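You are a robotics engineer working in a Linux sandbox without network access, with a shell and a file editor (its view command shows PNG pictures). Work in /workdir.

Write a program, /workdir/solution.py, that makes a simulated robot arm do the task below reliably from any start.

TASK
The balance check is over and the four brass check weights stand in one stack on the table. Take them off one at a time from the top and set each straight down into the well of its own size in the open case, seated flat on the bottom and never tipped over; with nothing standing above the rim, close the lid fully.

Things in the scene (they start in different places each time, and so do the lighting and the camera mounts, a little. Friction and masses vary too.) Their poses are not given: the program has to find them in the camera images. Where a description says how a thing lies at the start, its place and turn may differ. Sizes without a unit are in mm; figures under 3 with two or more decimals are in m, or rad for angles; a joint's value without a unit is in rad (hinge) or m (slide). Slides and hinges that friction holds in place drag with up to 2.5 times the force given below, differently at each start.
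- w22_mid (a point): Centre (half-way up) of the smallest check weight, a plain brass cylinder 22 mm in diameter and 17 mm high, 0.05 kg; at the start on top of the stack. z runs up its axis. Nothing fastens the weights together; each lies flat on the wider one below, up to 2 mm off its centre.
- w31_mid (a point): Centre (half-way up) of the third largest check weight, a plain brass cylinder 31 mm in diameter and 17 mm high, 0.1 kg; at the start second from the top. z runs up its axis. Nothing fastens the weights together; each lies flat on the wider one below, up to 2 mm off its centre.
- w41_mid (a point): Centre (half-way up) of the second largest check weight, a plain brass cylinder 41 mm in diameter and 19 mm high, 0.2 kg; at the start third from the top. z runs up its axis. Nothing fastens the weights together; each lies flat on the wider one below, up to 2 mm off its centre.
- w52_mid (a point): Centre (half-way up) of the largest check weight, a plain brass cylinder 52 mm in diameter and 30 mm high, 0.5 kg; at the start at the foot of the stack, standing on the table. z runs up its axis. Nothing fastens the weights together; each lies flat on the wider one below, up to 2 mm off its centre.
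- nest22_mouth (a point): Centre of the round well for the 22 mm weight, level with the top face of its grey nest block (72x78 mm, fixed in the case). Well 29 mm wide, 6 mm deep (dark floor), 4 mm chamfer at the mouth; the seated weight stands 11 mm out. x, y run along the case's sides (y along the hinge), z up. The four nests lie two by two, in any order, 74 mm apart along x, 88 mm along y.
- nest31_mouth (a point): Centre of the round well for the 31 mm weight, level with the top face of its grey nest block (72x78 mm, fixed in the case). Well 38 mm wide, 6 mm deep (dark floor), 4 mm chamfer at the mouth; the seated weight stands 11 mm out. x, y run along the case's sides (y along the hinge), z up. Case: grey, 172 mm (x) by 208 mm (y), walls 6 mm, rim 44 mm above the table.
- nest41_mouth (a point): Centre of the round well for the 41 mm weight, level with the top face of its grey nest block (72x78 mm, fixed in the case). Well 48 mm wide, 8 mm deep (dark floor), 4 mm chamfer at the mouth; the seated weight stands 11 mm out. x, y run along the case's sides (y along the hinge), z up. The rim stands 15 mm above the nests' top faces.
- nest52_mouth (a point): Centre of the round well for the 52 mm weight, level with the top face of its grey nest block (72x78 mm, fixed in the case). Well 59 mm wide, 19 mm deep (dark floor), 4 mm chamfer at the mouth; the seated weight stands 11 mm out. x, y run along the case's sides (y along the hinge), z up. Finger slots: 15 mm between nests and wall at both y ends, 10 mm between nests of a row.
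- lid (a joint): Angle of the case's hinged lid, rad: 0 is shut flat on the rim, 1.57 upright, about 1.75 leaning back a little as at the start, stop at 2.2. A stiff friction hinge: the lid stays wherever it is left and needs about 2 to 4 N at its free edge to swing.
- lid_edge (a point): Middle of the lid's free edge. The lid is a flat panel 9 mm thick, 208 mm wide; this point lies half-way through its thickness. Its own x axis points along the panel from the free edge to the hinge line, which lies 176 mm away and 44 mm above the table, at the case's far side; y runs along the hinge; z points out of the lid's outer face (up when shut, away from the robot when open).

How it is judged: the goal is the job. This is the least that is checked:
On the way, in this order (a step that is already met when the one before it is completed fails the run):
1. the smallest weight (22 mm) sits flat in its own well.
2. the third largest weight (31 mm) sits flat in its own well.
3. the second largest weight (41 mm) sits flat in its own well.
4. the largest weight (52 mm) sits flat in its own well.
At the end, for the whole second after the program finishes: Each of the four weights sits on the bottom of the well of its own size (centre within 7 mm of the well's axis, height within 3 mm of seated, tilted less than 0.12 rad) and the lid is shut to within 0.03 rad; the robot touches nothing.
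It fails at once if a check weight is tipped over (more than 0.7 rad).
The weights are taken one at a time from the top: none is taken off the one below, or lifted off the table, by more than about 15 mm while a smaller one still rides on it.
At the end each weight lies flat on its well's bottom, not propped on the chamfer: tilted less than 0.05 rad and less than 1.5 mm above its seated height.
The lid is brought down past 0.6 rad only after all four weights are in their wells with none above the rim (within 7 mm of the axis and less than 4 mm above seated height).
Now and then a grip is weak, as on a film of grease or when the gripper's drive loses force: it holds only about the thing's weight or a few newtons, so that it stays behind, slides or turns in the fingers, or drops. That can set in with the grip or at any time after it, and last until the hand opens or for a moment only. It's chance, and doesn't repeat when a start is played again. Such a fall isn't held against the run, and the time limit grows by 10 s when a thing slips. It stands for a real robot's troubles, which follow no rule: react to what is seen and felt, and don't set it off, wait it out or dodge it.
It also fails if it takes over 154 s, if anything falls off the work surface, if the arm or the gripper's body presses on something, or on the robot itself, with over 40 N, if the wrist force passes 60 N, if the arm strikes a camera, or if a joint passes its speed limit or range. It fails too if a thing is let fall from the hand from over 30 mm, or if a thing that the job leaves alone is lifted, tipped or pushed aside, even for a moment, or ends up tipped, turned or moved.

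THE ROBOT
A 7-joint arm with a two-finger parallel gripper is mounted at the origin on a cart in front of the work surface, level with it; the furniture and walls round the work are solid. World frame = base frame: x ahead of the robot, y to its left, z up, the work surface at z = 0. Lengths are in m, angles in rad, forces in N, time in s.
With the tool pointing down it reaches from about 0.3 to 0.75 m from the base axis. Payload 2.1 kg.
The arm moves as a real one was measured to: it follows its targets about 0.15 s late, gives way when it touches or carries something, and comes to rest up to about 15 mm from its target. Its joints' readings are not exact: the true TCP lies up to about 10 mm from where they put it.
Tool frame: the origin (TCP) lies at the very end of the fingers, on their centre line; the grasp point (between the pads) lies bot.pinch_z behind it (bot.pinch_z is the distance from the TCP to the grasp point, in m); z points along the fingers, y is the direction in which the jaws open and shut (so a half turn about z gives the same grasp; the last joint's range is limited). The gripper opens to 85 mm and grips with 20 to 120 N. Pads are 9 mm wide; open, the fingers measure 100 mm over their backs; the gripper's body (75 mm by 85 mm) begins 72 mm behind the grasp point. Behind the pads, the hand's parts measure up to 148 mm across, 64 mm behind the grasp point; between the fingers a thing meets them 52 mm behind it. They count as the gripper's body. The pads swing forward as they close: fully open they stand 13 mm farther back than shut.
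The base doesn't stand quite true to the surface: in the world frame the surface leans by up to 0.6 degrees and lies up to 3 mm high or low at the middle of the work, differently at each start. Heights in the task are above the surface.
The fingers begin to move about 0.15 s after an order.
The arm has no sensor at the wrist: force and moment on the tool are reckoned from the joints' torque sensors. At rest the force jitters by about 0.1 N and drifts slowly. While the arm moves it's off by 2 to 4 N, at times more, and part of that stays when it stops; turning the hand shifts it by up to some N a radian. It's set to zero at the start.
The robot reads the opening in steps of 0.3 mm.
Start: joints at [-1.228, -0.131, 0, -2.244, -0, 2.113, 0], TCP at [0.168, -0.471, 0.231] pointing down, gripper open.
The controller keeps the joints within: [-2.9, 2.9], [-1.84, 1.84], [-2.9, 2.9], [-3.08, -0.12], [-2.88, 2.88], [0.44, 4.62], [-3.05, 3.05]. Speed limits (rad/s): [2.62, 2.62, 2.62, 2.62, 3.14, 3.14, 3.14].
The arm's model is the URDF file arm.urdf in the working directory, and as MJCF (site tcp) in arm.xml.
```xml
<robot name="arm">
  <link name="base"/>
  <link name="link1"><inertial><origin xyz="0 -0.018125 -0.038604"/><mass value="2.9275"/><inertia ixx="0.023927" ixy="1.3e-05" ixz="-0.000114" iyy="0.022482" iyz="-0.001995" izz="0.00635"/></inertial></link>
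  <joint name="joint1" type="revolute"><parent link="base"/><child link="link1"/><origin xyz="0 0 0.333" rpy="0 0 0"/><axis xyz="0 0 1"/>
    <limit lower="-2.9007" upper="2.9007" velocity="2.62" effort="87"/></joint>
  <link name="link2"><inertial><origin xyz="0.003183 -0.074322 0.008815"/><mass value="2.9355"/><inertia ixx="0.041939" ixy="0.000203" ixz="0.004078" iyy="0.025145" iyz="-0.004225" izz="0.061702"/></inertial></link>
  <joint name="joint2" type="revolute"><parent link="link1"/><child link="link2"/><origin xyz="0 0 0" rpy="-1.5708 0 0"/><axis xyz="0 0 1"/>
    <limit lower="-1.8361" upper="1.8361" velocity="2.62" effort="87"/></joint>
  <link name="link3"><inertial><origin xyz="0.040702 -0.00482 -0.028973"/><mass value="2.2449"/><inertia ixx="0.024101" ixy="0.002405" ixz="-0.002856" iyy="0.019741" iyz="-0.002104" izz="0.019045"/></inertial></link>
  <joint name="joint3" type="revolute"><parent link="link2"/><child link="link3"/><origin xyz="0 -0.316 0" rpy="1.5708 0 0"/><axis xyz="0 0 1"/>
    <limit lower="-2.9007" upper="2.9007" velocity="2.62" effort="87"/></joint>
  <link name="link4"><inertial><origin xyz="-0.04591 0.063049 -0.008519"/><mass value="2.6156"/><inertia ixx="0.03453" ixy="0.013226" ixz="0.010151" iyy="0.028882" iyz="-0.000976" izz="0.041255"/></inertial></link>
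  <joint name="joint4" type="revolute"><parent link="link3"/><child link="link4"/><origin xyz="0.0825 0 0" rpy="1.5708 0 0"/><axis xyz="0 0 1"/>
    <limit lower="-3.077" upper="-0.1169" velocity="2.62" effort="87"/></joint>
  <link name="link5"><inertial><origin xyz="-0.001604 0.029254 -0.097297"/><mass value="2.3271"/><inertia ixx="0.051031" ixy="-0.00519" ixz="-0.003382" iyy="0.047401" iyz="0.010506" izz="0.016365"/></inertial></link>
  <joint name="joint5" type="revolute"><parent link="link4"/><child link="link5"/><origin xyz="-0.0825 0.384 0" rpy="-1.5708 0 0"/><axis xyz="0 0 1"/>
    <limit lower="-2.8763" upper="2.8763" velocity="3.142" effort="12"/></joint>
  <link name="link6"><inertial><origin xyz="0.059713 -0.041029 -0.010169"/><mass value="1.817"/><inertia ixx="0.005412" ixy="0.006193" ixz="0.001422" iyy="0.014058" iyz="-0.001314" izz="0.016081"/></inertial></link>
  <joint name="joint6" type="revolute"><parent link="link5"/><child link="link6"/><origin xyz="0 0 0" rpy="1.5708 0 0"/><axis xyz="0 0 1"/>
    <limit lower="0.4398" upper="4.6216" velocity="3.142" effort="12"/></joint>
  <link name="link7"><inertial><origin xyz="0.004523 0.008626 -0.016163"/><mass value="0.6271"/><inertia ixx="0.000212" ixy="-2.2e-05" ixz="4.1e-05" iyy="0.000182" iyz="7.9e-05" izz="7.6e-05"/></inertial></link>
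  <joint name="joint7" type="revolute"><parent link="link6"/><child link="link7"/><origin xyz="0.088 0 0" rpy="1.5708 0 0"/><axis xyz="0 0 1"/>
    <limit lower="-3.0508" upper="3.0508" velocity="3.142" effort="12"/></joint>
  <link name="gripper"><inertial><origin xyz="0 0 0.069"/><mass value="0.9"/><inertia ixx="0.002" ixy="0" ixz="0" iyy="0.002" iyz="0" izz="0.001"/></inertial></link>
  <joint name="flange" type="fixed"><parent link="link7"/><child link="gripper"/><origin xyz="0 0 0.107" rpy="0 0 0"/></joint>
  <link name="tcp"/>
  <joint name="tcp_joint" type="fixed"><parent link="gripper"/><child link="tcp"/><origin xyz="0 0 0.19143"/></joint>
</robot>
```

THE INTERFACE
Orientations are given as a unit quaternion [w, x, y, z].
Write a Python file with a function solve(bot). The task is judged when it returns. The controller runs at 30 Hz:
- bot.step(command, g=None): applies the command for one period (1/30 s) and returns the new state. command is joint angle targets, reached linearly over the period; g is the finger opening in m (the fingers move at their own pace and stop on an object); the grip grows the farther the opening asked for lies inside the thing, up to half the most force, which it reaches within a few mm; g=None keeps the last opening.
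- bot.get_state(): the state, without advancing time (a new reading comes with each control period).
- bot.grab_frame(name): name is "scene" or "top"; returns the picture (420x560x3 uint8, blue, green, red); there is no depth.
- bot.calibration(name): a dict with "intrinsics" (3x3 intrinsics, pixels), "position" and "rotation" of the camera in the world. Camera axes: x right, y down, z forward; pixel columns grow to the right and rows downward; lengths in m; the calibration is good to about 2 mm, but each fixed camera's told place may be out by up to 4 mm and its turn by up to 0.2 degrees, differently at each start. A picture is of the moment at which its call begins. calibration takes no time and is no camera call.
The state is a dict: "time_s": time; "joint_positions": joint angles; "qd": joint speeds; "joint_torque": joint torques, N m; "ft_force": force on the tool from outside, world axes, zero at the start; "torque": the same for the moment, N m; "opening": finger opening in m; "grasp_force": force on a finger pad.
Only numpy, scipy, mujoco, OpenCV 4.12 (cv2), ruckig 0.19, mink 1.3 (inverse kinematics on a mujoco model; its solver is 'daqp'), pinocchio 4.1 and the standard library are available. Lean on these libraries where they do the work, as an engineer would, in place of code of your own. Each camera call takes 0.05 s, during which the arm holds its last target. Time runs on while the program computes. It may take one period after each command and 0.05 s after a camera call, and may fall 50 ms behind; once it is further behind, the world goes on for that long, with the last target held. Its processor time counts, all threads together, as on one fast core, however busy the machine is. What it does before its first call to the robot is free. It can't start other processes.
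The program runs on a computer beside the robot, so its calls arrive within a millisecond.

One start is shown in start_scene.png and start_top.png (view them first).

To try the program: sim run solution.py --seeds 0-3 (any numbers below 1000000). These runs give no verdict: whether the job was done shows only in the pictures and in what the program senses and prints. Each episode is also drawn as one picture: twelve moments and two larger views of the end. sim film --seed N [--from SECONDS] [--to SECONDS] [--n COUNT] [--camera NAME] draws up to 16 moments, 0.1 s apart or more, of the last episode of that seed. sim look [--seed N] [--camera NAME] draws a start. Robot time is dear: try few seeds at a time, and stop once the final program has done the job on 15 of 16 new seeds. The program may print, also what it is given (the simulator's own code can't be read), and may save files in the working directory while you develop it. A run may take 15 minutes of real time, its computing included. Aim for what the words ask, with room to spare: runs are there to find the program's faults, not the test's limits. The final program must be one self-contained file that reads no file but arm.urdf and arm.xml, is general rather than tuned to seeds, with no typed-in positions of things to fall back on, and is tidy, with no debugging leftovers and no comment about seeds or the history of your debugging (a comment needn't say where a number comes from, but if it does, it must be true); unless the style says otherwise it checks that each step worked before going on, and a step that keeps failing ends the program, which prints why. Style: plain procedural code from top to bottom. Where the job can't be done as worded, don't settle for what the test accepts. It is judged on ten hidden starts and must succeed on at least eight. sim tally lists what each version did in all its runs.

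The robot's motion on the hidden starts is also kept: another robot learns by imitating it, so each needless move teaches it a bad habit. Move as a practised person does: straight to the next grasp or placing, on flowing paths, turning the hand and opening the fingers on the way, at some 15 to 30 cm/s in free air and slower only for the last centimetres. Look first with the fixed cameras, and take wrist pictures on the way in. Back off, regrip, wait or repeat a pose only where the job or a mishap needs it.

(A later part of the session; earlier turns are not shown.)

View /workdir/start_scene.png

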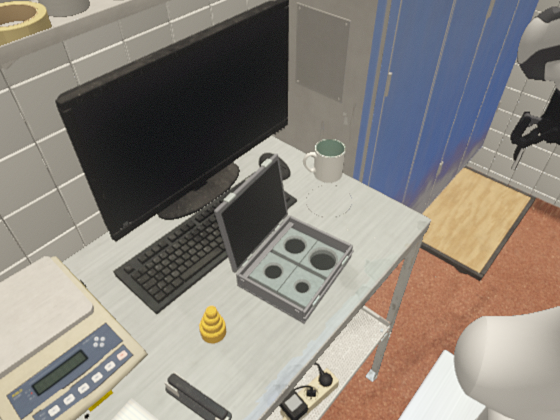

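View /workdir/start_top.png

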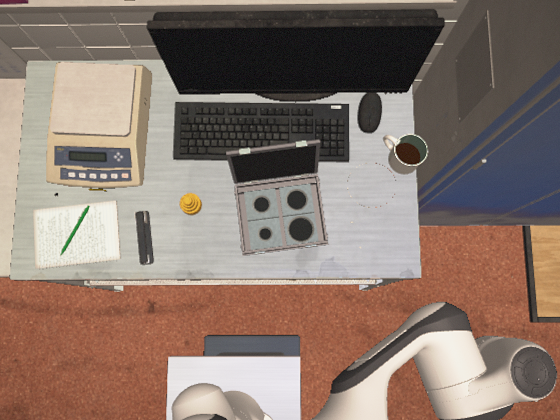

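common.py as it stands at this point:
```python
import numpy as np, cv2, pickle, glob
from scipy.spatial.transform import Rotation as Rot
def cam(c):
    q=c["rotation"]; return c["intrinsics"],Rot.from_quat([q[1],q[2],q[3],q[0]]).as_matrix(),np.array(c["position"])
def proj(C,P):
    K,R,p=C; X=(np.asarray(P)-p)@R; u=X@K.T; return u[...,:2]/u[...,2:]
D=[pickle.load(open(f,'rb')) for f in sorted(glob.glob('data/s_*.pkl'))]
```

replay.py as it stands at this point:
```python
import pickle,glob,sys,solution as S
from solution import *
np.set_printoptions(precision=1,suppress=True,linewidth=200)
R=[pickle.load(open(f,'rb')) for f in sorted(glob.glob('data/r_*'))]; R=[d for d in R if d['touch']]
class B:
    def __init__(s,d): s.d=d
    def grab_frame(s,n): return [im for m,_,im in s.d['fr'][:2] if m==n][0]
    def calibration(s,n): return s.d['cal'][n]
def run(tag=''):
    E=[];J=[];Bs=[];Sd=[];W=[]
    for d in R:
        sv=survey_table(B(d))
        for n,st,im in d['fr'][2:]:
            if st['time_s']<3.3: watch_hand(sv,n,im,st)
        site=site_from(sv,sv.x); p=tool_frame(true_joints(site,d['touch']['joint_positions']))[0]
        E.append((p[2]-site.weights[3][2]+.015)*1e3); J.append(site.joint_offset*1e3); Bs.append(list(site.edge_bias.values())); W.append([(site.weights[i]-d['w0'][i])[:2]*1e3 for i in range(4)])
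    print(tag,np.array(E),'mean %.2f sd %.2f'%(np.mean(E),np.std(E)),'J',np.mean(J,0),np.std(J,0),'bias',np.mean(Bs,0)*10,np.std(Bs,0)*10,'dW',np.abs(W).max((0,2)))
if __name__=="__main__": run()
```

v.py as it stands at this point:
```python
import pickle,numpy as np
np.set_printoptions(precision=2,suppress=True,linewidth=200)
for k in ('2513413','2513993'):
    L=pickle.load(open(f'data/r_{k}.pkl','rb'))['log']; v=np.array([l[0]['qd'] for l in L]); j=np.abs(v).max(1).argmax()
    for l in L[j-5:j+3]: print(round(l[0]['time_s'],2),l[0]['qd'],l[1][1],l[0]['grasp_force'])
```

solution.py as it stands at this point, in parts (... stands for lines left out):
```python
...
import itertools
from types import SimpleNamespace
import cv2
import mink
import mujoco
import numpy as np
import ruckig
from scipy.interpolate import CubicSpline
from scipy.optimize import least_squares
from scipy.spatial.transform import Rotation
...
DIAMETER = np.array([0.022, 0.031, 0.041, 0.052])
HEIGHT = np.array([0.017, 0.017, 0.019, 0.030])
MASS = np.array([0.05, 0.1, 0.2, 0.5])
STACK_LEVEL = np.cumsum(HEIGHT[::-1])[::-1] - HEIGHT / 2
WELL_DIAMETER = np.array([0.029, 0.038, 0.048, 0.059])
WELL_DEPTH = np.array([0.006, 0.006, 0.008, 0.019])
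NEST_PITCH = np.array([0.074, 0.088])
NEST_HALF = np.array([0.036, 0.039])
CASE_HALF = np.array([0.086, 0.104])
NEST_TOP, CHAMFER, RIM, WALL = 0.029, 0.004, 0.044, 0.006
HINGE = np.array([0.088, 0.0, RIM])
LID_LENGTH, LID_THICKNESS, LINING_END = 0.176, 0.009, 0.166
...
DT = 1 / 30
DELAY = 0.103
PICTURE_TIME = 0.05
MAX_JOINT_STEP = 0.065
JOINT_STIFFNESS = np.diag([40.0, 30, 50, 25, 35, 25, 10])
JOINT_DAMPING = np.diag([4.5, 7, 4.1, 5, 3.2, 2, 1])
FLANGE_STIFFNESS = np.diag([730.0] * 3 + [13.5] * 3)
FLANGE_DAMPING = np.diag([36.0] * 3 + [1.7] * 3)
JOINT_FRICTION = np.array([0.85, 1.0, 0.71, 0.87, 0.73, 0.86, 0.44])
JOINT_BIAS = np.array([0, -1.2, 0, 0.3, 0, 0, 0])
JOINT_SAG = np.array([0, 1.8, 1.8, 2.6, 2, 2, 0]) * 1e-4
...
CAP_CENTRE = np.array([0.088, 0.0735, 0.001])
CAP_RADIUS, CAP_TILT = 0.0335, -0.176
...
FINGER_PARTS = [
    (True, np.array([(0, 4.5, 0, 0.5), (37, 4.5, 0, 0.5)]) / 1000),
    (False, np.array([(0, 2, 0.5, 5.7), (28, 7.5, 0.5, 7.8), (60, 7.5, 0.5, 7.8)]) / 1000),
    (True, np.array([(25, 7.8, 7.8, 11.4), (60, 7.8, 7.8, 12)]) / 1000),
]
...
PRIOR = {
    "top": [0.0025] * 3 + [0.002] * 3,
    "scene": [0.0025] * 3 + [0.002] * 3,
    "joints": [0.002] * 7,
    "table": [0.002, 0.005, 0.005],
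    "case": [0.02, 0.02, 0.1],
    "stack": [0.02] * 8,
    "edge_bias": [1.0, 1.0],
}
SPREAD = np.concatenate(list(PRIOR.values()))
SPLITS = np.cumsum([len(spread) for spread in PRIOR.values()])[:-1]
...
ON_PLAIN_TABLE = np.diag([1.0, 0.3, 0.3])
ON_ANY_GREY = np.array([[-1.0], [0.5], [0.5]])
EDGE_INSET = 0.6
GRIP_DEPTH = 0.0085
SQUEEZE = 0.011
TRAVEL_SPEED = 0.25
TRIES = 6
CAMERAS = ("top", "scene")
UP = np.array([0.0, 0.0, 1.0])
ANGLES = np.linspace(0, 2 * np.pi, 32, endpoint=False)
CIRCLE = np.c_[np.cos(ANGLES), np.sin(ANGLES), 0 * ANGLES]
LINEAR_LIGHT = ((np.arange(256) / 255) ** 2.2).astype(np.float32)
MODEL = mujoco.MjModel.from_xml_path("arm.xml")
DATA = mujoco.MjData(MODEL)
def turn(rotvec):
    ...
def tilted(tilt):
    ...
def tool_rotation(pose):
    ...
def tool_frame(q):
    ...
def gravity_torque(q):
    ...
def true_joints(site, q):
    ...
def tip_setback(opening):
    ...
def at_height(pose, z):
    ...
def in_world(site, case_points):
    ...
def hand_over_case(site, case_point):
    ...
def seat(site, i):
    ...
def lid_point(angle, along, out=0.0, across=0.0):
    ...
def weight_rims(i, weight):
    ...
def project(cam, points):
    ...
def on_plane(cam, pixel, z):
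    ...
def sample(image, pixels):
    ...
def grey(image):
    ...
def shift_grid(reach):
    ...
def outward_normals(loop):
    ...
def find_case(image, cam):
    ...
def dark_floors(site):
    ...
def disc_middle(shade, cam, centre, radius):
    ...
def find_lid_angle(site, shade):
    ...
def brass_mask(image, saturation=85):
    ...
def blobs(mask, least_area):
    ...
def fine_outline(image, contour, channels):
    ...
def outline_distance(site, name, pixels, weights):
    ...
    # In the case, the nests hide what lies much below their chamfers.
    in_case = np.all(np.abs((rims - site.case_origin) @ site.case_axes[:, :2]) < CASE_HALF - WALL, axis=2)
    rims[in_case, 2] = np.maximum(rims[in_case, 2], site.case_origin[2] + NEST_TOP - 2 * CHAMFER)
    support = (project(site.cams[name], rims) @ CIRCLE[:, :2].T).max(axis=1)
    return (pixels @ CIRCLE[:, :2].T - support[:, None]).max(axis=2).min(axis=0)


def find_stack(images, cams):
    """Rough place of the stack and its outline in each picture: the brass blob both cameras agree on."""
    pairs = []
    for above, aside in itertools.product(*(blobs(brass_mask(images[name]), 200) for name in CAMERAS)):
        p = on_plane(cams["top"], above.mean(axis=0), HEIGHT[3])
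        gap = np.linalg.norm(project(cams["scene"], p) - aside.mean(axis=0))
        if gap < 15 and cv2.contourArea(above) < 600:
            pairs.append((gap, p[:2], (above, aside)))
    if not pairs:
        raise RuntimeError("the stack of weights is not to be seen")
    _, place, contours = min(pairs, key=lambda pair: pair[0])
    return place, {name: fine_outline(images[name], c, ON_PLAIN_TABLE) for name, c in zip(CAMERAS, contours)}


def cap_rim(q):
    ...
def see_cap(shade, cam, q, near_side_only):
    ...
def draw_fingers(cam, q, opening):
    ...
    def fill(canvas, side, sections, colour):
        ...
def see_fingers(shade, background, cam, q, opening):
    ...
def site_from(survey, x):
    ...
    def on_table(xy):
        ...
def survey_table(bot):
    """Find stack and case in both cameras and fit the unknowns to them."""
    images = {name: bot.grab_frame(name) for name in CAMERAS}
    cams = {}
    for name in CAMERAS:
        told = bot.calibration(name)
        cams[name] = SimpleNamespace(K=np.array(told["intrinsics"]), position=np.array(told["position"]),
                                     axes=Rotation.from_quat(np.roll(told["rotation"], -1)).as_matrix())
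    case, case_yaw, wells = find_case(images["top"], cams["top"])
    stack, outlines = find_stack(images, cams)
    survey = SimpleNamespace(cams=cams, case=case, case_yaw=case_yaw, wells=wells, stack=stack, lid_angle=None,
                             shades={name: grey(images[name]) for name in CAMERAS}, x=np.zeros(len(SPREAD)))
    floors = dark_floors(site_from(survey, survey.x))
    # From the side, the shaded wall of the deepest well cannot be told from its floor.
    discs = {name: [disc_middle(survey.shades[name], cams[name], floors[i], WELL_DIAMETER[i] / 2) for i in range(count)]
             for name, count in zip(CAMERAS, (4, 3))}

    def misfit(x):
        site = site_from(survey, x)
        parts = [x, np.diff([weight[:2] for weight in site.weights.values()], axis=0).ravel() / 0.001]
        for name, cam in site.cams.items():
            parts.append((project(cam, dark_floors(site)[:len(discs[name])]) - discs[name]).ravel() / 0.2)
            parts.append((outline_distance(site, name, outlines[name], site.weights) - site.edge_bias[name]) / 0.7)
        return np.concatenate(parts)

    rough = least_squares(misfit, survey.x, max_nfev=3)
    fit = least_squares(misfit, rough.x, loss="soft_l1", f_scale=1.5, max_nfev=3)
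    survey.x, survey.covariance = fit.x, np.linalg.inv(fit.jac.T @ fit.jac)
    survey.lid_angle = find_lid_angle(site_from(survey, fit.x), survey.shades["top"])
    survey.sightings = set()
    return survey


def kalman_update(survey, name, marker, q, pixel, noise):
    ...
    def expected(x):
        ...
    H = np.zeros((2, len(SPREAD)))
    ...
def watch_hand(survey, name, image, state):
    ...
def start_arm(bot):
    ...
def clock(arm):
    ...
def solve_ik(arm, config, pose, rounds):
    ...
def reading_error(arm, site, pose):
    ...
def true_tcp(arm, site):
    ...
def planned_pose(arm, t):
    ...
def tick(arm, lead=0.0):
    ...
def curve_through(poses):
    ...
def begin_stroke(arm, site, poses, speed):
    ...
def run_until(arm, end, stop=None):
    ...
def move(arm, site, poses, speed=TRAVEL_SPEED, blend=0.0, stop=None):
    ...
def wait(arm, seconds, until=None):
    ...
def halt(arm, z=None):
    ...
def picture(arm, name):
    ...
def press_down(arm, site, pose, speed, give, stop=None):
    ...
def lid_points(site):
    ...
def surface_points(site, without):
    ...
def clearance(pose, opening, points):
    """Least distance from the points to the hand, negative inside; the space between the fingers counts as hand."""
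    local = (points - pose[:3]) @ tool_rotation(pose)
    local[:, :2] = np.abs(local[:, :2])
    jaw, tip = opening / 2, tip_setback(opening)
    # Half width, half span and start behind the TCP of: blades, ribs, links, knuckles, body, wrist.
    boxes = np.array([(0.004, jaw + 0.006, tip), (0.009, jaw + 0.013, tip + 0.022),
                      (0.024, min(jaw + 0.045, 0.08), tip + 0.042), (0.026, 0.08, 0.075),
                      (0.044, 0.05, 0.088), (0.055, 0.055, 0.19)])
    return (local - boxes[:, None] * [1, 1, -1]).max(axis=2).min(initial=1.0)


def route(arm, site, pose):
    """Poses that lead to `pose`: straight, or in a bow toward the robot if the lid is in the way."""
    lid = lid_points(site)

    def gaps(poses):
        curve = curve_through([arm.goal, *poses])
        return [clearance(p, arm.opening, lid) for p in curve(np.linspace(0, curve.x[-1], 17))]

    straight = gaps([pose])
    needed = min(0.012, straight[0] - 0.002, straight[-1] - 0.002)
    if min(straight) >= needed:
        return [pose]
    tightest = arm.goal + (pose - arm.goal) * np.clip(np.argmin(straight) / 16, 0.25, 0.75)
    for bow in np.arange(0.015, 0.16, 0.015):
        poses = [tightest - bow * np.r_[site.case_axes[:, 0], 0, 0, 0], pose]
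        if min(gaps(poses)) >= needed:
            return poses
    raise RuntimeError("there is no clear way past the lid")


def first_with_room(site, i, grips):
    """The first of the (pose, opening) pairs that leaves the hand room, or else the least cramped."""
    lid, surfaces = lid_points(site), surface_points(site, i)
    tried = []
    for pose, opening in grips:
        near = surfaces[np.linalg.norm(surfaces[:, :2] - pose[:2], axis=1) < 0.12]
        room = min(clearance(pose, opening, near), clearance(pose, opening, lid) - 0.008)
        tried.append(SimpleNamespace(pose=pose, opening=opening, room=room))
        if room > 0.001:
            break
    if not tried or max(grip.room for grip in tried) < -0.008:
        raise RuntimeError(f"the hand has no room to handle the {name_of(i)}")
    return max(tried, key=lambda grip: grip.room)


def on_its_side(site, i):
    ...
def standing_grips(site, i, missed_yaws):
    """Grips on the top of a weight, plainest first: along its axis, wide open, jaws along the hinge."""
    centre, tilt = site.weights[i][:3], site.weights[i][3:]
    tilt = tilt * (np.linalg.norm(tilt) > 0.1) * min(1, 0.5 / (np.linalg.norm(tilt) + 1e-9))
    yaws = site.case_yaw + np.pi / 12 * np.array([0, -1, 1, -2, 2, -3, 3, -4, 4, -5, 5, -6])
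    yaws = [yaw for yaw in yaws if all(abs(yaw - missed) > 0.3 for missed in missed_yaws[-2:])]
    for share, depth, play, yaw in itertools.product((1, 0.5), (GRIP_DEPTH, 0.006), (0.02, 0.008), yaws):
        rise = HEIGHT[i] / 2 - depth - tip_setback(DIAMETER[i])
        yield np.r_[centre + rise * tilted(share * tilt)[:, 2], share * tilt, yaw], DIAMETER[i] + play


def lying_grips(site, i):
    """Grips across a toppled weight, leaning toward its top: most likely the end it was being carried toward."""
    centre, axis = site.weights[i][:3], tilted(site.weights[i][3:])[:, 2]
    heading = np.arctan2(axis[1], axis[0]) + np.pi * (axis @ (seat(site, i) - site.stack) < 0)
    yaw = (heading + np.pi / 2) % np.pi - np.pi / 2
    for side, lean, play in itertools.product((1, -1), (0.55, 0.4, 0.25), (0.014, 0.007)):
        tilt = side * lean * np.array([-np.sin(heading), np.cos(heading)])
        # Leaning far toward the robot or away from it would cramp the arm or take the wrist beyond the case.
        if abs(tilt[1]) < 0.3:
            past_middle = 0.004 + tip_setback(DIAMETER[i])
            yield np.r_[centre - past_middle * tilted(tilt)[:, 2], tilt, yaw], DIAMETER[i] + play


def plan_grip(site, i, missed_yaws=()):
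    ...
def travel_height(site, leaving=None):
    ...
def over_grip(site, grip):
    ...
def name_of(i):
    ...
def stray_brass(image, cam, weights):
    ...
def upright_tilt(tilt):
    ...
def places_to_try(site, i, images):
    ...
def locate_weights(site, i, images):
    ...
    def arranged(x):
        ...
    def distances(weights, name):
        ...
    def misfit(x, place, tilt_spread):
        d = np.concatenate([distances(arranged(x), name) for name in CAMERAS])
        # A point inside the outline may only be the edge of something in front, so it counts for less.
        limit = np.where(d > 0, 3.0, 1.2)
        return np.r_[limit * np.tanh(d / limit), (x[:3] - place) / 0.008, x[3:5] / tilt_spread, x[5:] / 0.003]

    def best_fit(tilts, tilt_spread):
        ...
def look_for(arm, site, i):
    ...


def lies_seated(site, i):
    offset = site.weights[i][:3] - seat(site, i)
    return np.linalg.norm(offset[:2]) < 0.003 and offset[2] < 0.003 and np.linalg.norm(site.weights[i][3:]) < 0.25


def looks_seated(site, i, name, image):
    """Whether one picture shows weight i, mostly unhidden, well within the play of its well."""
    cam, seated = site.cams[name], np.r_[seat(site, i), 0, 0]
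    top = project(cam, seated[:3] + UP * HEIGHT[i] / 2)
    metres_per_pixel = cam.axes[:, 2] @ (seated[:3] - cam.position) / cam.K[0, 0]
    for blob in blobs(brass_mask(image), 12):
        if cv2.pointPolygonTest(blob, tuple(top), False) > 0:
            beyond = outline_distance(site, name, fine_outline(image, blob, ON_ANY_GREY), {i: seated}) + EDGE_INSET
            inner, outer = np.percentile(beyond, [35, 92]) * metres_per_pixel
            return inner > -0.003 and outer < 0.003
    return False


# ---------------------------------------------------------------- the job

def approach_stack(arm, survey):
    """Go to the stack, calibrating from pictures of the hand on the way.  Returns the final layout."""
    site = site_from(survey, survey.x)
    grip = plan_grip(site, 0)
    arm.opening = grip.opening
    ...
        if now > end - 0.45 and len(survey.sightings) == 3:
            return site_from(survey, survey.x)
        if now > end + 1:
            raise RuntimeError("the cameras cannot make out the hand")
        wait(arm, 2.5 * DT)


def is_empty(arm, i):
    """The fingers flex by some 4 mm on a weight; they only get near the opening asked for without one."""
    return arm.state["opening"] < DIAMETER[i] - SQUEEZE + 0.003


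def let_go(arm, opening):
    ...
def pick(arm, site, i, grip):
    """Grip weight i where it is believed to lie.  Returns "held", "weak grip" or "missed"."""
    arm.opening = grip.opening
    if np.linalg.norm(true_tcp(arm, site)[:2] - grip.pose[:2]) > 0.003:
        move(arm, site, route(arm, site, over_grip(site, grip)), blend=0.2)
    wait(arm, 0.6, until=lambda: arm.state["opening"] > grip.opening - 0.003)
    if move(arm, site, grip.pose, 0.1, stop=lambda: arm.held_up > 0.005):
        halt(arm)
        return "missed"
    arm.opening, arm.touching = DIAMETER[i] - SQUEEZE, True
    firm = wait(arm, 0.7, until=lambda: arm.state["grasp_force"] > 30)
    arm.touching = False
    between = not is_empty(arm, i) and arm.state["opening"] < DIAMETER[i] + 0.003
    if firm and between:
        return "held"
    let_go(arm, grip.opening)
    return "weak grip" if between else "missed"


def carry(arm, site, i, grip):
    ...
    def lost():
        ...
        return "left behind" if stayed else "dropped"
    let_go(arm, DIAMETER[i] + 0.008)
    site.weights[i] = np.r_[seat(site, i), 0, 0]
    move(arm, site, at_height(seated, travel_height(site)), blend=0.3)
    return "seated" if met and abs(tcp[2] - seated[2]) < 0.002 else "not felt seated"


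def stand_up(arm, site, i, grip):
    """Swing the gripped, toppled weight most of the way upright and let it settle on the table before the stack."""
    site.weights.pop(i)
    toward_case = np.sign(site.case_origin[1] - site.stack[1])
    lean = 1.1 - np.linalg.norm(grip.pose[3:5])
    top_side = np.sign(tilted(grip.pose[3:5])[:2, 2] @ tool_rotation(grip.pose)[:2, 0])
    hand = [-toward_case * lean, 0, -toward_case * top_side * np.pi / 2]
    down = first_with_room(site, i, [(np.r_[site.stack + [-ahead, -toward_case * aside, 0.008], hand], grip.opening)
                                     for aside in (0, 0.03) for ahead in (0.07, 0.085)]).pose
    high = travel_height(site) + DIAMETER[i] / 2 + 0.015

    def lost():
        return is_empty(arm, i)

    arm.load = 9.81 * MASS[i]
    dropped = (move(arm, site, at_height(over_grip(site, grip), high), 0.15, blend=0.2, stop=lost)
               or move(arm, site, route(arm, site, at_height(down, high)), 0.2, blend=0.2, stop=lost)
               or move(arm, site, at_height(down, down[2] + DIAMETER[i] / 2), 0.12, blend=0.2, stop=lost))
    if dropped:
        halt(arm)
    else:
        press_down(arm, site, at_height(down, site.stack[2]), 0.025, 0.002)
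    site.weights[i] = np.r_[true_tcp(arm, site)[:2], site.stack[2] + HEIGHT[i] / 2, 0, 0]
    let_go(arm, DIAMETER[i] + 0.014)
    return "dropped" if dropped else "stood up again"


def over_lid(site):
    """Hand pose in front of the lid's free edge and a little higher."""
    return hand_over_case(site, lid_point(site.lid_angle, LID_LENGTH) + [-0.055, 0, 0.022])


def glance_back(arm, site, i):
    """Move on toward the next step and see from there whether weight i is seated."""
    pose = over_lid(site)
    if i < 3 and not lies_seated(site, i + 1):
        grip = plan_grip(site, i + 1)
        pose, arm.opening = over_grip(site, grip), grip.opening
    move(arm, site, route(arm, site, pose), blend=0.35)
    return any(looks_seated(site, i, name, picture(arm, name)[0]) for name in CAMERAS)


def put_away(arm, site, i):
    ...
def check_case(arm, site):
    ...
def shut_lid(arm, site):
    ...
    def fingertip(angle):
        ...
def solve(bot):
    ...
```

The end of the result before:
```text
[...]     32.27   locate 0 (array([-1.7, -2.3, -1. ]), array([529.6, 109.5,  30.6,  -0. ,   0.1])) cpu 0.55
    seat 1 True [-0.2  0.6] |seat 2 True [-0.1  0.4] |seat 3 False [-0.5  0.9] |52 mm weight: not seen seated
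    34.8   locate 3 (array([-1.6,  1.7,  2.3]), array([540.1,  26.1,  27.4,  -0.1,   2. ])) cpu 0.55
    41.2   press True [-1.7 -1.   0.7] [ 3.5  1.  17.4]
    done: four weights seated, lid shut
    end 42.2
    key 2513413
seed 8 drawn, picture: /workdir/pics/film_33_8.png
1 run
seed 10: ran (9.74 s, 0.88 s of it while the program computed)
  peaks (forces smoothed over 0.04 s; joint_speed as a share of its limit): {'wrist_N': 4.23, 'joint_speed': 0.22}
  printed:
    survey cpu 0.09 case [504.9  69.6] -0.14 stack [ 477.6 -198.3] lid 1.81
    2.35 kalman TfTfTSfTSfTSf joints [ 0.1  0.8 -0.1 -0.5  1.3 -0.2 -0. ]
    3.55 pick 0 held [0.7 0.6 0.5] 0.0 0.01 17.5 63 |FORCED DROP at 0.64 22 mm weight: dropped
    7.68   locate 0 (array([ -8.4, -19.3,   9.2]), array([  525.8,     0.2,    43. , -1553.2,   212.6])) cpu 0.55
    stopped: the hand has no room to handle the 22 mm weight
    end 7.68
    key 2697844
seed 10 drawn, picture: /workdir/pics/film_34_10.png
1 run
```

```bash
cd /workdir; python - <<'E'
s=open('solution.py').read()
def rep(a,b,n=1):
    global s
    assert s.count(a)==n,(a,s.count(a)); s=s.replace(a,b)
rep('''    """The first of the (pose, opening) pairs that leaves the hand room, or else the least cramped."""''','''    """The first grip, given as (pose, width gripped, play), that leaves the hand room; or else the least cramped."""''')
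rep('''    for pose, opening in grips:
''','''    for pose, width, play in grips:
''')
rep('''        room = min(clearance(pose, opening, near), clearance(pose, opening, lid) - 0.008)
        tried.append(SimpleNamespace(pose=pose, opening=opening, room=room))''','''        room = min(clearance(pose, width + play, near), clearance(pose, width + play, lid) - 0.004)
        tried.append(SimpleNamespace(pose=pose, width=width, opening=width + play, room=room))''')
rep("< -0.008:","< -0.006:")
rep("itertools.product((1, 0.5), (GRIP","itertools.product((1, 0), (GRIP")
rep("yaw], DIAMETER[i] + play","yaw], DIAMETER[i], play",2)
rep('''    """Grips across a toppled weight, leaning toward its top: most likely the end it was being carried toward."""''','''    """Grips on a toppled weight: across it, leaning toward an end, or failing that on its two flat faces.

    The end it was being carried toward is most likely its top, so that one comes first.
    """''')
rep('''tilt, yaw], DIAMETER[i], play


def plan_grip''','''tilt, yaw], DIAMETER[i], play
    for play in (0.016, 0.008):
        yield np.r_[centre + 0.15 * DIAMETER[i] * UP, 0, 0, heading % np.pi - np.pi / 2], HEIGHT[i], play


def plan_grip''')
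rep('def is_empty(arm, i):','def is_empty(arm, grip):')
rep('< DIAMETER[i] - SQUEEZE + 0.003','< grip.width - SQUEEZE + 0.003')
rep('is_empty(arm, i)','is_empty(arm, grip)',3)
rep('DIAMETER[i] - SQUEEZE, True','grip.width - SQUEEZE, True')
rep('arm.state["opening"] < DIAMETER[i] + 0.003','arm.state["opening"] < grip.width + 0.003')
a=s.index('def stand_up'); b=s.index('def over_lid')
s=s[:a]+'''def stand_up(arm, site, i, grip):
    """Take the gripped, toppled weight to the table in front of the stack.

    Gripped across, it is swung far enough upright to settle on its base; gripped
    by its faces, it is only laid down where there is room to grip it across.
    """
    def lost():
        return is_empty(arm, grip)

    site.weights.pop(i)
    toward_case = np.sign(site.case_origin[1] - site.stack[1])
    hand, height, outcome = [0, 0, 0], 0.65 * DIAMETER[i], "moved clear"
    if grip.width == DIAMETER[i]:
        lean = 1.1 - np.linalg.norm(grip.pose[3:5])
        top_side = np.sign(tilted(grip.pose[3:5])[:2, 2] @ tool_rotation(grip.pose)[:2, 0])
        hand, height, outcome = [-toward_case * lean, 0, -toward_case * top_side * np.pi / 2], 0.008, "stood up again"
    spots = [site.stack + [-ahead, -toward_case * aside, height] for aside in (0, 0.03) for ahead in (0.07, 0.085)]
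    down = first_with_room(site, i, [(np.r_[spot, hand], grip.width, 0.014) for spot in spots])
    high = travel_height(site) + DIAMETER[i] / 2 + 0.015
    arm.load = 9.81 * MASS[i]
    if (move(arm, site, at_height(over_grip(site, grip), high), 0.15, blend=0.2, stop=lost)
            or move(arm, site, route(arm, site, at_height(down.pose, high)), 0.2, blend=0.2, stop=lost)
            or move(arm, site, at_height(down.pose, down.pose[2] + DIAMETER[i] / 2), 0.12, blend=0.2, stop=lost)):
        halt(arm)
        outcome = "dropped"
    else:
        press_down(arm, site, at_height(down.pose, site.stack[2]), 0.025, 0.002)
    site.weights[i] = np.r_[true_tcp(arm, site)[:2], site.stack[2] + HEIGHT[i] / 2, 0, 0]
    let_go(arm, down.opening)
    return outcome


'''+s[b:]
a=s.index('def looks_seated'); b=s.index('# ---------------------------------------------------------------- the job')
s=s[:a]+'''def looks_in_place(site, i, name, image):
    """Whether one picture shows weight i, mostly unhidden, within 3 mm of where it is believed to be."""
    cam, weight = site.cams[name], site.weights[i]
    top = weight[:3] + UP * HEIGHT[i] / 2
    metres_per_pixel = cam.axes[:, 2] @ (top - cam.position) / cam.K[0, 0]
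    face = project(cam, top + (DIAMETER[i] / 2 - 0.004) * CIRCLE)
    for blob in blobs(brass_mask(image), 12):
        if np.mean([cv2.pointPolygonTest(blob, tuple(pixel), False) >= 0 for pixel in face]) > 0.75:
            beyond = outline_distance(site, name, fine_outline(image, blob, ON_ANY_GREY), {i: weight}) + EDGE_INSET
            return np.percentile(beyond, 92) * metres_per_pixel < 0.003
    return False


'''+s[b:]
s=s.replace("looks_seated","looks_in_place")
rep('''            if not looks_in_place(site, i, "scene", image):''','''            if not (lies_seated(site, i) and looks_in_place(site, i, "scene", image)):''')
rep("TRIES = 6","TRIES = 7")
open('solution.py','w').write(s)
E
sed -i 's/looks_seated/looks_in_place/' devtail.py
./mk 0 0:0.64; sim run dev.py --seeds 8;  ./mk 0 0:0.64,1:0.5,2:0.55,3:0.4; sim run dev.py --seeds 10
```

```text
seed 8: ran (24.14 s, 2.41 s of it while the program computed)
  peaks (forces smoothed over 0.04 s; joint_speed as a share of its limit): {'wrist_N': 20.02, 'joint_speed': 0.22}
  printed:
    survey cpu 0.09 case [498.8  61.4] 0.11 stack [ 504.  -275.6] lid 1.71
    2.35 kalman TfTfTSfTSfTSf joints [ 0.2 -0.1  0.1 -0.4  1.3 -0.6  0. ]
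    3.58 pick 0 held [0.4 0.  0.5] 0.0 0.01 17.5 63 |FORCED DROP at 0.64 22 mm weight: dropped
    8.15   locate 0 (array([ 12.6, -68.7, -10.9]), array([ 543.9,   43.1,   20.6, -143. ,  244.5])) cpu 0.51
    11.72 pick 0 missed [0.9 0.5 5.2] 0.26 -0.003 30.0 0 |22 mm weight: missed
    14.59   locate 0 (array([ 12.1, -68.6, -10. ]), array([543.4,  43.1,  21.5,  -0.3,   0.3])) cpu 0.56
    19.39 pick 0 missed [ 1.  -0.5  3.9] -0.26 -0.003 30.0 6 |22 mm weight: missed
    22.16   locate 0 (array([ 12.6, -68.7, -11. ]), array([ 543.9,   43.1,   20.5, -142.6,  244.8])) cpu 0.48
    stopped: the hand has no room to handle the 22 mm weight
    end 22.16
    key 2513413
seed 8 drawn, picture: /workdir/pics/film_35_8.png
1 run
seed 10: ran (120.97 s, 6.92 s of it while the program computed)
  peaks (forces smoothed over 0.04 s; joint_speed as a share of its limit): {'wrist_N': 17.3, 'joint_speed': 0.62}
  printed:
    survey cpu 0.10 case [504.9  69.6] -0.14 stack [ 477.6 -198.3] lid 1.81
    2.35 kalman TfTfTSfTSfTSf joints [ 0.1  0.8 -0.1 -0.5  1.3 -0.2 -0. ]
    3.55 pick 0 held [0.7 0.6 0.5] 0.0 0.01 17.5 63 |FORCED DROP at 0.64 22 mm weight: dropped
    7.68   locate 0 (array([ -8.4, -19.3,   9.2]), array([  525.8,     0.2,    43. , -1553.2,   212.6])) cpu 0.62
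    11.18 pick 0 held [0.5 0.6 0.2] 0.01 0.014 12.8 57 |14.68   press True [ 0.8 -0.4 -8.6] [-1.8 -0.1  4.8]
    22 mm weight: moved clear
    17.62   locate 0 (array([-125.9, -217.4,  -22.1]), array([  408.3,  -197.9,    11.7, -1481.5,   -53.5])) cpu 0.49
    21.21 pick 0 held [0.3 0.3 0.4] 0.18 0.023 13.1 61 |23.81   press True [  0.4  -1.1 -11.3] [-0.4 -0.9  4.2]
    22 mm weight: moved clear
    26.77   locate 0 (array([-126.7, -217.9,  -22. ]), array([  407.5,  -198.4,    11.8, -1458. ,   -83.9])) cpu 0.46
    30.38 pick 0 held [0.4 0.3 0.4] 0.2 0.024 13.1 61 |33.04   press True [  0.8  -0.5 -11.2] [-2.7 -1.1  6.5]
    22 mm weight: moved clear
    36.01   locate 0 (array([-126.6, -217.2,  -22. ]), array([  407.6,  -197.7,    11.9, -1477.2,   -58.2])) cpu 0.47
    39.63 pick 0 held [0.4 0.3 0.4] 0.18 0.024 13.1 61 |22 mm weight: dropped
    42.93   locate 0 (array([-126.9, -215.8,  -21.7]), array([  407.3,  -196.3,    12.1, -1447.5,  -238. ])) cpu 0.47
    46.99 pick 0 held [ 0.3 -0.3  0.4] -1.26 0.003 17.9 60 |52.73   press True [  2.   -1.1 -15.5] [ 1.4 -0.7  5.3]
    22 mm weight: stood up again
    56.62   locate 0 (array([-140.9, -214.2,  -23.8]), array([ 393.3, -194.7,   10. ,    0.1,    0.1])) cpu 0.46
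    60.29 pick 0 held [0.2 0.3 0.6] 0.0 0.03 17.5 62 |63.52   press True [ 0.9  0.4 -1.6] [-0.  -0.2  3.7]
    66.39 pick 1 held [ 0.6 -0.4  0.5] 0.0 0.011 26.8 62 |FORCED DROP at 0.5 31 mm weight: dropped
    70.12   locate 1 (array([  2.6, -78.6, -23.2]), array([463.6, -48.5,  10.6,   0. ,   0. ])) cpu 0.53
    73.93 pick 1 held [0.4 0.2 0.7] -1.57 0.008 26.8 62 |77.17   press True [ 1.1  0.  -0. ] [-0.8 -1.9  5.2]
    79.97 pick 2 held [ 0.5 -0.8  0.7] 0.0 0.014 37.0 62 |FORCED DROP at 0.55 41 mm weight: dropped
    84.2   locate 2 (array([ -28. , -102.5,   13.6]), array([518.8,   4.2,  46.7,   0.1,   0. ])) cpu 0.59
    87.53 pick 2 held [0.7 0.3 0.6] 0.0 0.005 37.6 58 |89.6   press True [1.  0.5 5.1] [-0.9 -1.9  2.6]
    41 mm weight: not felt seated
    seat 2 True [1.  0.5] |92.78 pick 3 held [ 0.6 -0.3  1.2] 0.0 0.082 47.9 65 |FORCED DROP at 0.4 52 mm weight: dropped
    96.68   locate 3 (array([ -14.5, -255.3,  -12.4]), array([ 459.1, -138.1,   15.2,   -0.1,    0.3])) cpu 0.59
    99.83 pick 3 held [ 1.1 -0.   1.1] 0.0 0.027 48.2 66 |103.39   press True [ 1.1  0.8 -1.7] [-0.9 -1.7  2. ]
    22 mm weight: not seen seated
    108.24   locate 0 (array([ 2. ,  3. , -0.1]), array([536.2,  22.6,  33.7,  -0.1,   0. ])) cpu 0.48
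    111.64 pick 0 held [ 0.6 -2.2  0.3] 0.0 0.004 17.5 63 |113.28   press True [ 0.7  0.2 -0.2] [-0.4 -1.1  4.3]
    seat 0 True [0.2 1.1] |seat 1 True [0.8 0.8] |seat 2 True [0.9 0.7] |seat 3 True [-0.   1.1] |118.62   press True [-1.5  0.1  0.7] [-3.4 -0.9 15. ]
    done: four weights seated, lid shut
    end 119.59
    key 2697844
seed 10 drawn, picture: /workdir/pics/film_36_10.png
1 run
```

```bash
cd /workdir; python - <<'E'
s=open('solution.py').read()
def rep(a,b,n=1):
    global s
    assert s.count(a)==n,(a,s.count(a)); s=s.replace(a,b)
rep("for ahead in (0.07, 0.085)]","for ahead in (0.085, 0.07)]")
rep('''def find_stack(''','''def discount_hidden(distances):
    """A point inside the outline may only be the edge of something in front, so its distance is capped."""
    return np.where(distances > 0, distances, 1.2 * np.tanh(distances / 1.2))


def find_stack(''')
rep('''            parts.append((outline_distance(site, name, outlines[name], site.weights) - site.edge_bias[name]) / 0.7)''','''            distances = outline_distance(site, name, outlines[name], site.weights) - site.edge_bias[name]
            parts.append(discount_hidden(distances) / 0.7)''')
rep('''    rough = least_squares(misfit, survey.x, max_nfev=3)
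    fit = least_squares(misfit, rough.x, loss="soft_l1", f_scale=1.5, max_nfev=3)
''','''    fit = least_squares(misfit, survey.x, loss="soft_l1", f_scale=1.5, ftol=1e-3, max_nfev=15)
''')
rep('''        d = np.concatenate([distances(arranged(x), name) for name in CAMERAS])
        # A point inside the outline may only be the edge of something in front, so it counts for less.
        limit = np.where(d > 0, 3.0, 1.2)
        return np.r_[limit * np.tanh(d / limit), (x''','''        d = discount_hidden(np.concatenate([distances(arranged(x), name) for name in CAMERAS]))
        return np.r_[3 * np.tanh(d / 3), (x''')
open('solution.py','w').write(s)
E
cat > v.py <<'E'
from solution import *
import solution as S, time
from common import D
from replay import B,run
run()
LS=S.least_squares
def ls(*a,**k): r=LS(*a,**k); print(r.nfev,round(r.cost,1),end=' | '); return r
S.least_squares=ls
for d in D:
    sv=survey_table(B(dict(fr=[(c,0,d[c][0]) for c in CAMERAS],cal={c:d[c+'_cal'] for c in CAMERAS})))
print(); rng=np.random.default_rng(0); bad=0; ys=[]; bows=[]
for n in range(300):
    sv.case=np.array([rng.uniform(.45,.52),rng.uniform(-.28,.1)]); sv.case_yaw=rng.uniform(-.25,.25); sv.lid_angle=rng.uniform(1.65,1.87)
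    sv.stack=np.array([rng.uniform(.45,.58),sv.case[1]+rng.choice([-1,1])*rng.uniform(.16,.25)])
    s=site_from(sv,sv.x*0); loc=(s.stack-s.case_origin)@s.case_axes
    if abs(loc[1])<.155 or not -.3<sv.stack[1]<.08: continue
    arm=SimpleNamespace(goal=np.array([.168,-.471,.23,0,0,-1.228]),opening=.042)
    try:
        for i in range(4):
            g=plan_grip(s,i); arm.opening=g.opening; p=over_grip(s,g); r=route(arm,s,p); ys.append((g.pose[5]-s.case_yaw,g.room)); arm.goal=p; arm.opening=DIAMETER[i]-.011
            w=np.r_[seat(s,i)[:2],.07,0,0,s.case_yaw]; r=route(arm,s,w); arm.goal=w; s.weights[i]=np.r_[seat(s,i),0,0]
        arm.opening=.06; r=route(arm,s,over_lid(s)); bows.append(len(r))
    except RuntimeError as e: bad+=1; print(i,e,loc.round(3),round(sv.lid_angle,2))
ys=np.array(ys); print(bad,len(ys)/4,np.unique(ys[:,0].round(2),return_counts=True),ys[:,1].min(),np.mean(bows))
E
python v.py
```

```text
 [ 0.6 -1.4 -1.4  2.2  1.3  1.4 -0.7] mean 0.29 sd 1.33 J [ 0.6  0.6  0.6 -0.4  0.7 -0.  -0. ] [0.6 0.4 0.5 0.6 0.8 0.4 0. ] bias [-1. -4.] [0.4 0.4] dW [0.4 0.4 0.4 0.4]
8 5.4 | 9 7.2 | 10 4.5 | 11 5.4 | 9 6.9 | 12 5.8 | 11 9.6 | 6 5.3 | 12 7.2 | 9 5.2 | 12 10.4 | 11 8.4 | 
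0 there is no clear way past the lid [0.1 0.2 0. ] 1.69
0 there is no clear way past the lid [ 0.1 -0.2  0. ] 1.69
0 there is no clear way past the lid [ 0.2 -0.2  0. ] 1.67
3 there is no clear way past the lid [ 0.1 -0.2  0. ] 1.79
0 there is no clear way past the lid [0.1 0.2 0. ] 1.79
0 there is no clear way past the lid [0.1 0.2 0. ] 1.72
6 125.5 (array([-1.1, -0.8, -0.5, -0.3,  0. ,  0.3,  0.5,  0.8,  1.1,  1.3]), array([  2,   4,   4,  16, 450,   9,  10,   2,   1,   4])) -0.002112513126464117 1.0
```

```bash
cd /workdir; python - <<'E'
s=open('solution.py').read()
def rep(a,b,n=1):
    global s
    assert s.count(a)==n,(a,s.count(a)); s=s.replace(a,b)
rep('''    local[:, :2] = np.abs(local[:, :2])
''','''    # The wrist has a handle that sticks out to one side.
    handle = np.maximum(np.linalg.norm(local[:, :2] - 0.042, axis=1) - 0.035, local[:, 2] + 0.203)
    local[:, :2] = np.abs(local[:, :2])
''')
rep("return (local - boxes[:, None] * [1, 1, -1]).max(axis=2).min(initial=1.0)","return np.vstack([(local - boxes[:, None] * [1, 1, -1]).max(axis=2), handle]).min(initial=1.0)")
a=s.index('    straight = gaps([pose])'); b=s.index('def first_with_room')
s=s[:a]+'''    straight = gaps([pose])
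    needed = min(0.012, straight[0] - 0.002, straight[-1] - 0.002)
    if min(straight) >= needed:
        return [pose]
    back = -np.r_[site.case_axes[:, 0], 0, 0, 0]
    tightest = np.clip(np.argmin(straight) / (len(straight) - 1), 0.25, 0.75)
    # A wide bow through the tightest place, or else one that swings out close to that end of the way.
    shares = [tightest], [0.1, 0.5] if tightest < 0.5 else [0.5, 0.9], [0.03, 0.97]
    tried = []
    for along, bow in itertools.product(shares, np.arange(0.015, 0.125, 0.015)):
        poses = [arm.goal + share * (pose - arm.goal) + bow * back for share in along] + [pose]
        tried.append((min(gaps(poses)), poses))
        if tried[-1][0] >= needed:
            break
    gap, poses = max(tried, key=lambda way: way[0])
    if gap < min(needed, 0):
        raise RuntimeError("there is no clear way past the lid")
    return poses


'''+s[b:]
rep("curve.x[-1], 17)","curve.x[-1], 21)")
open('solution.py','w').write(s)
s=open('v.py').read().replace("run()\n","").replace("range(300)","range(900)").replace("r=route(arm,s,p);","t=time.time(); r=route(arm,s,p); T.append((time.time()-t,len(r)));").replace("bad=0;","bad=0; T=[];")+"T=np.array(T); print(np.percentile(T[:,0],[50,90,99,100])*1e3,np.bincount(T[:,1].astype(int)))"
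open('v.py','w').write(s)
E
python v.py
```

```text
8 5.4 | 9 7.2 | 10 4.5 | 11 5.4 | 9 6.9 | 12 5.8 | 11 9.6 | 6 5.3 | 12 7.2 | 9 5.2 | 12 10.4 | 11 8.4 | 
0 406.0 (array([-1.6, -1.3, -1.1, -0.8, -0.5, -0.3,  0. ,  0.3,  0.5,  0.8,  1.1,  1.3]), array([   1,    2,   11,   29,   22,   32, 1474,   12,   19,   12,    5,    5])) -0.002112513126464117 1.0
[ 2.6  7.5 51.2 65.1] [   0 1371  225   28]
```

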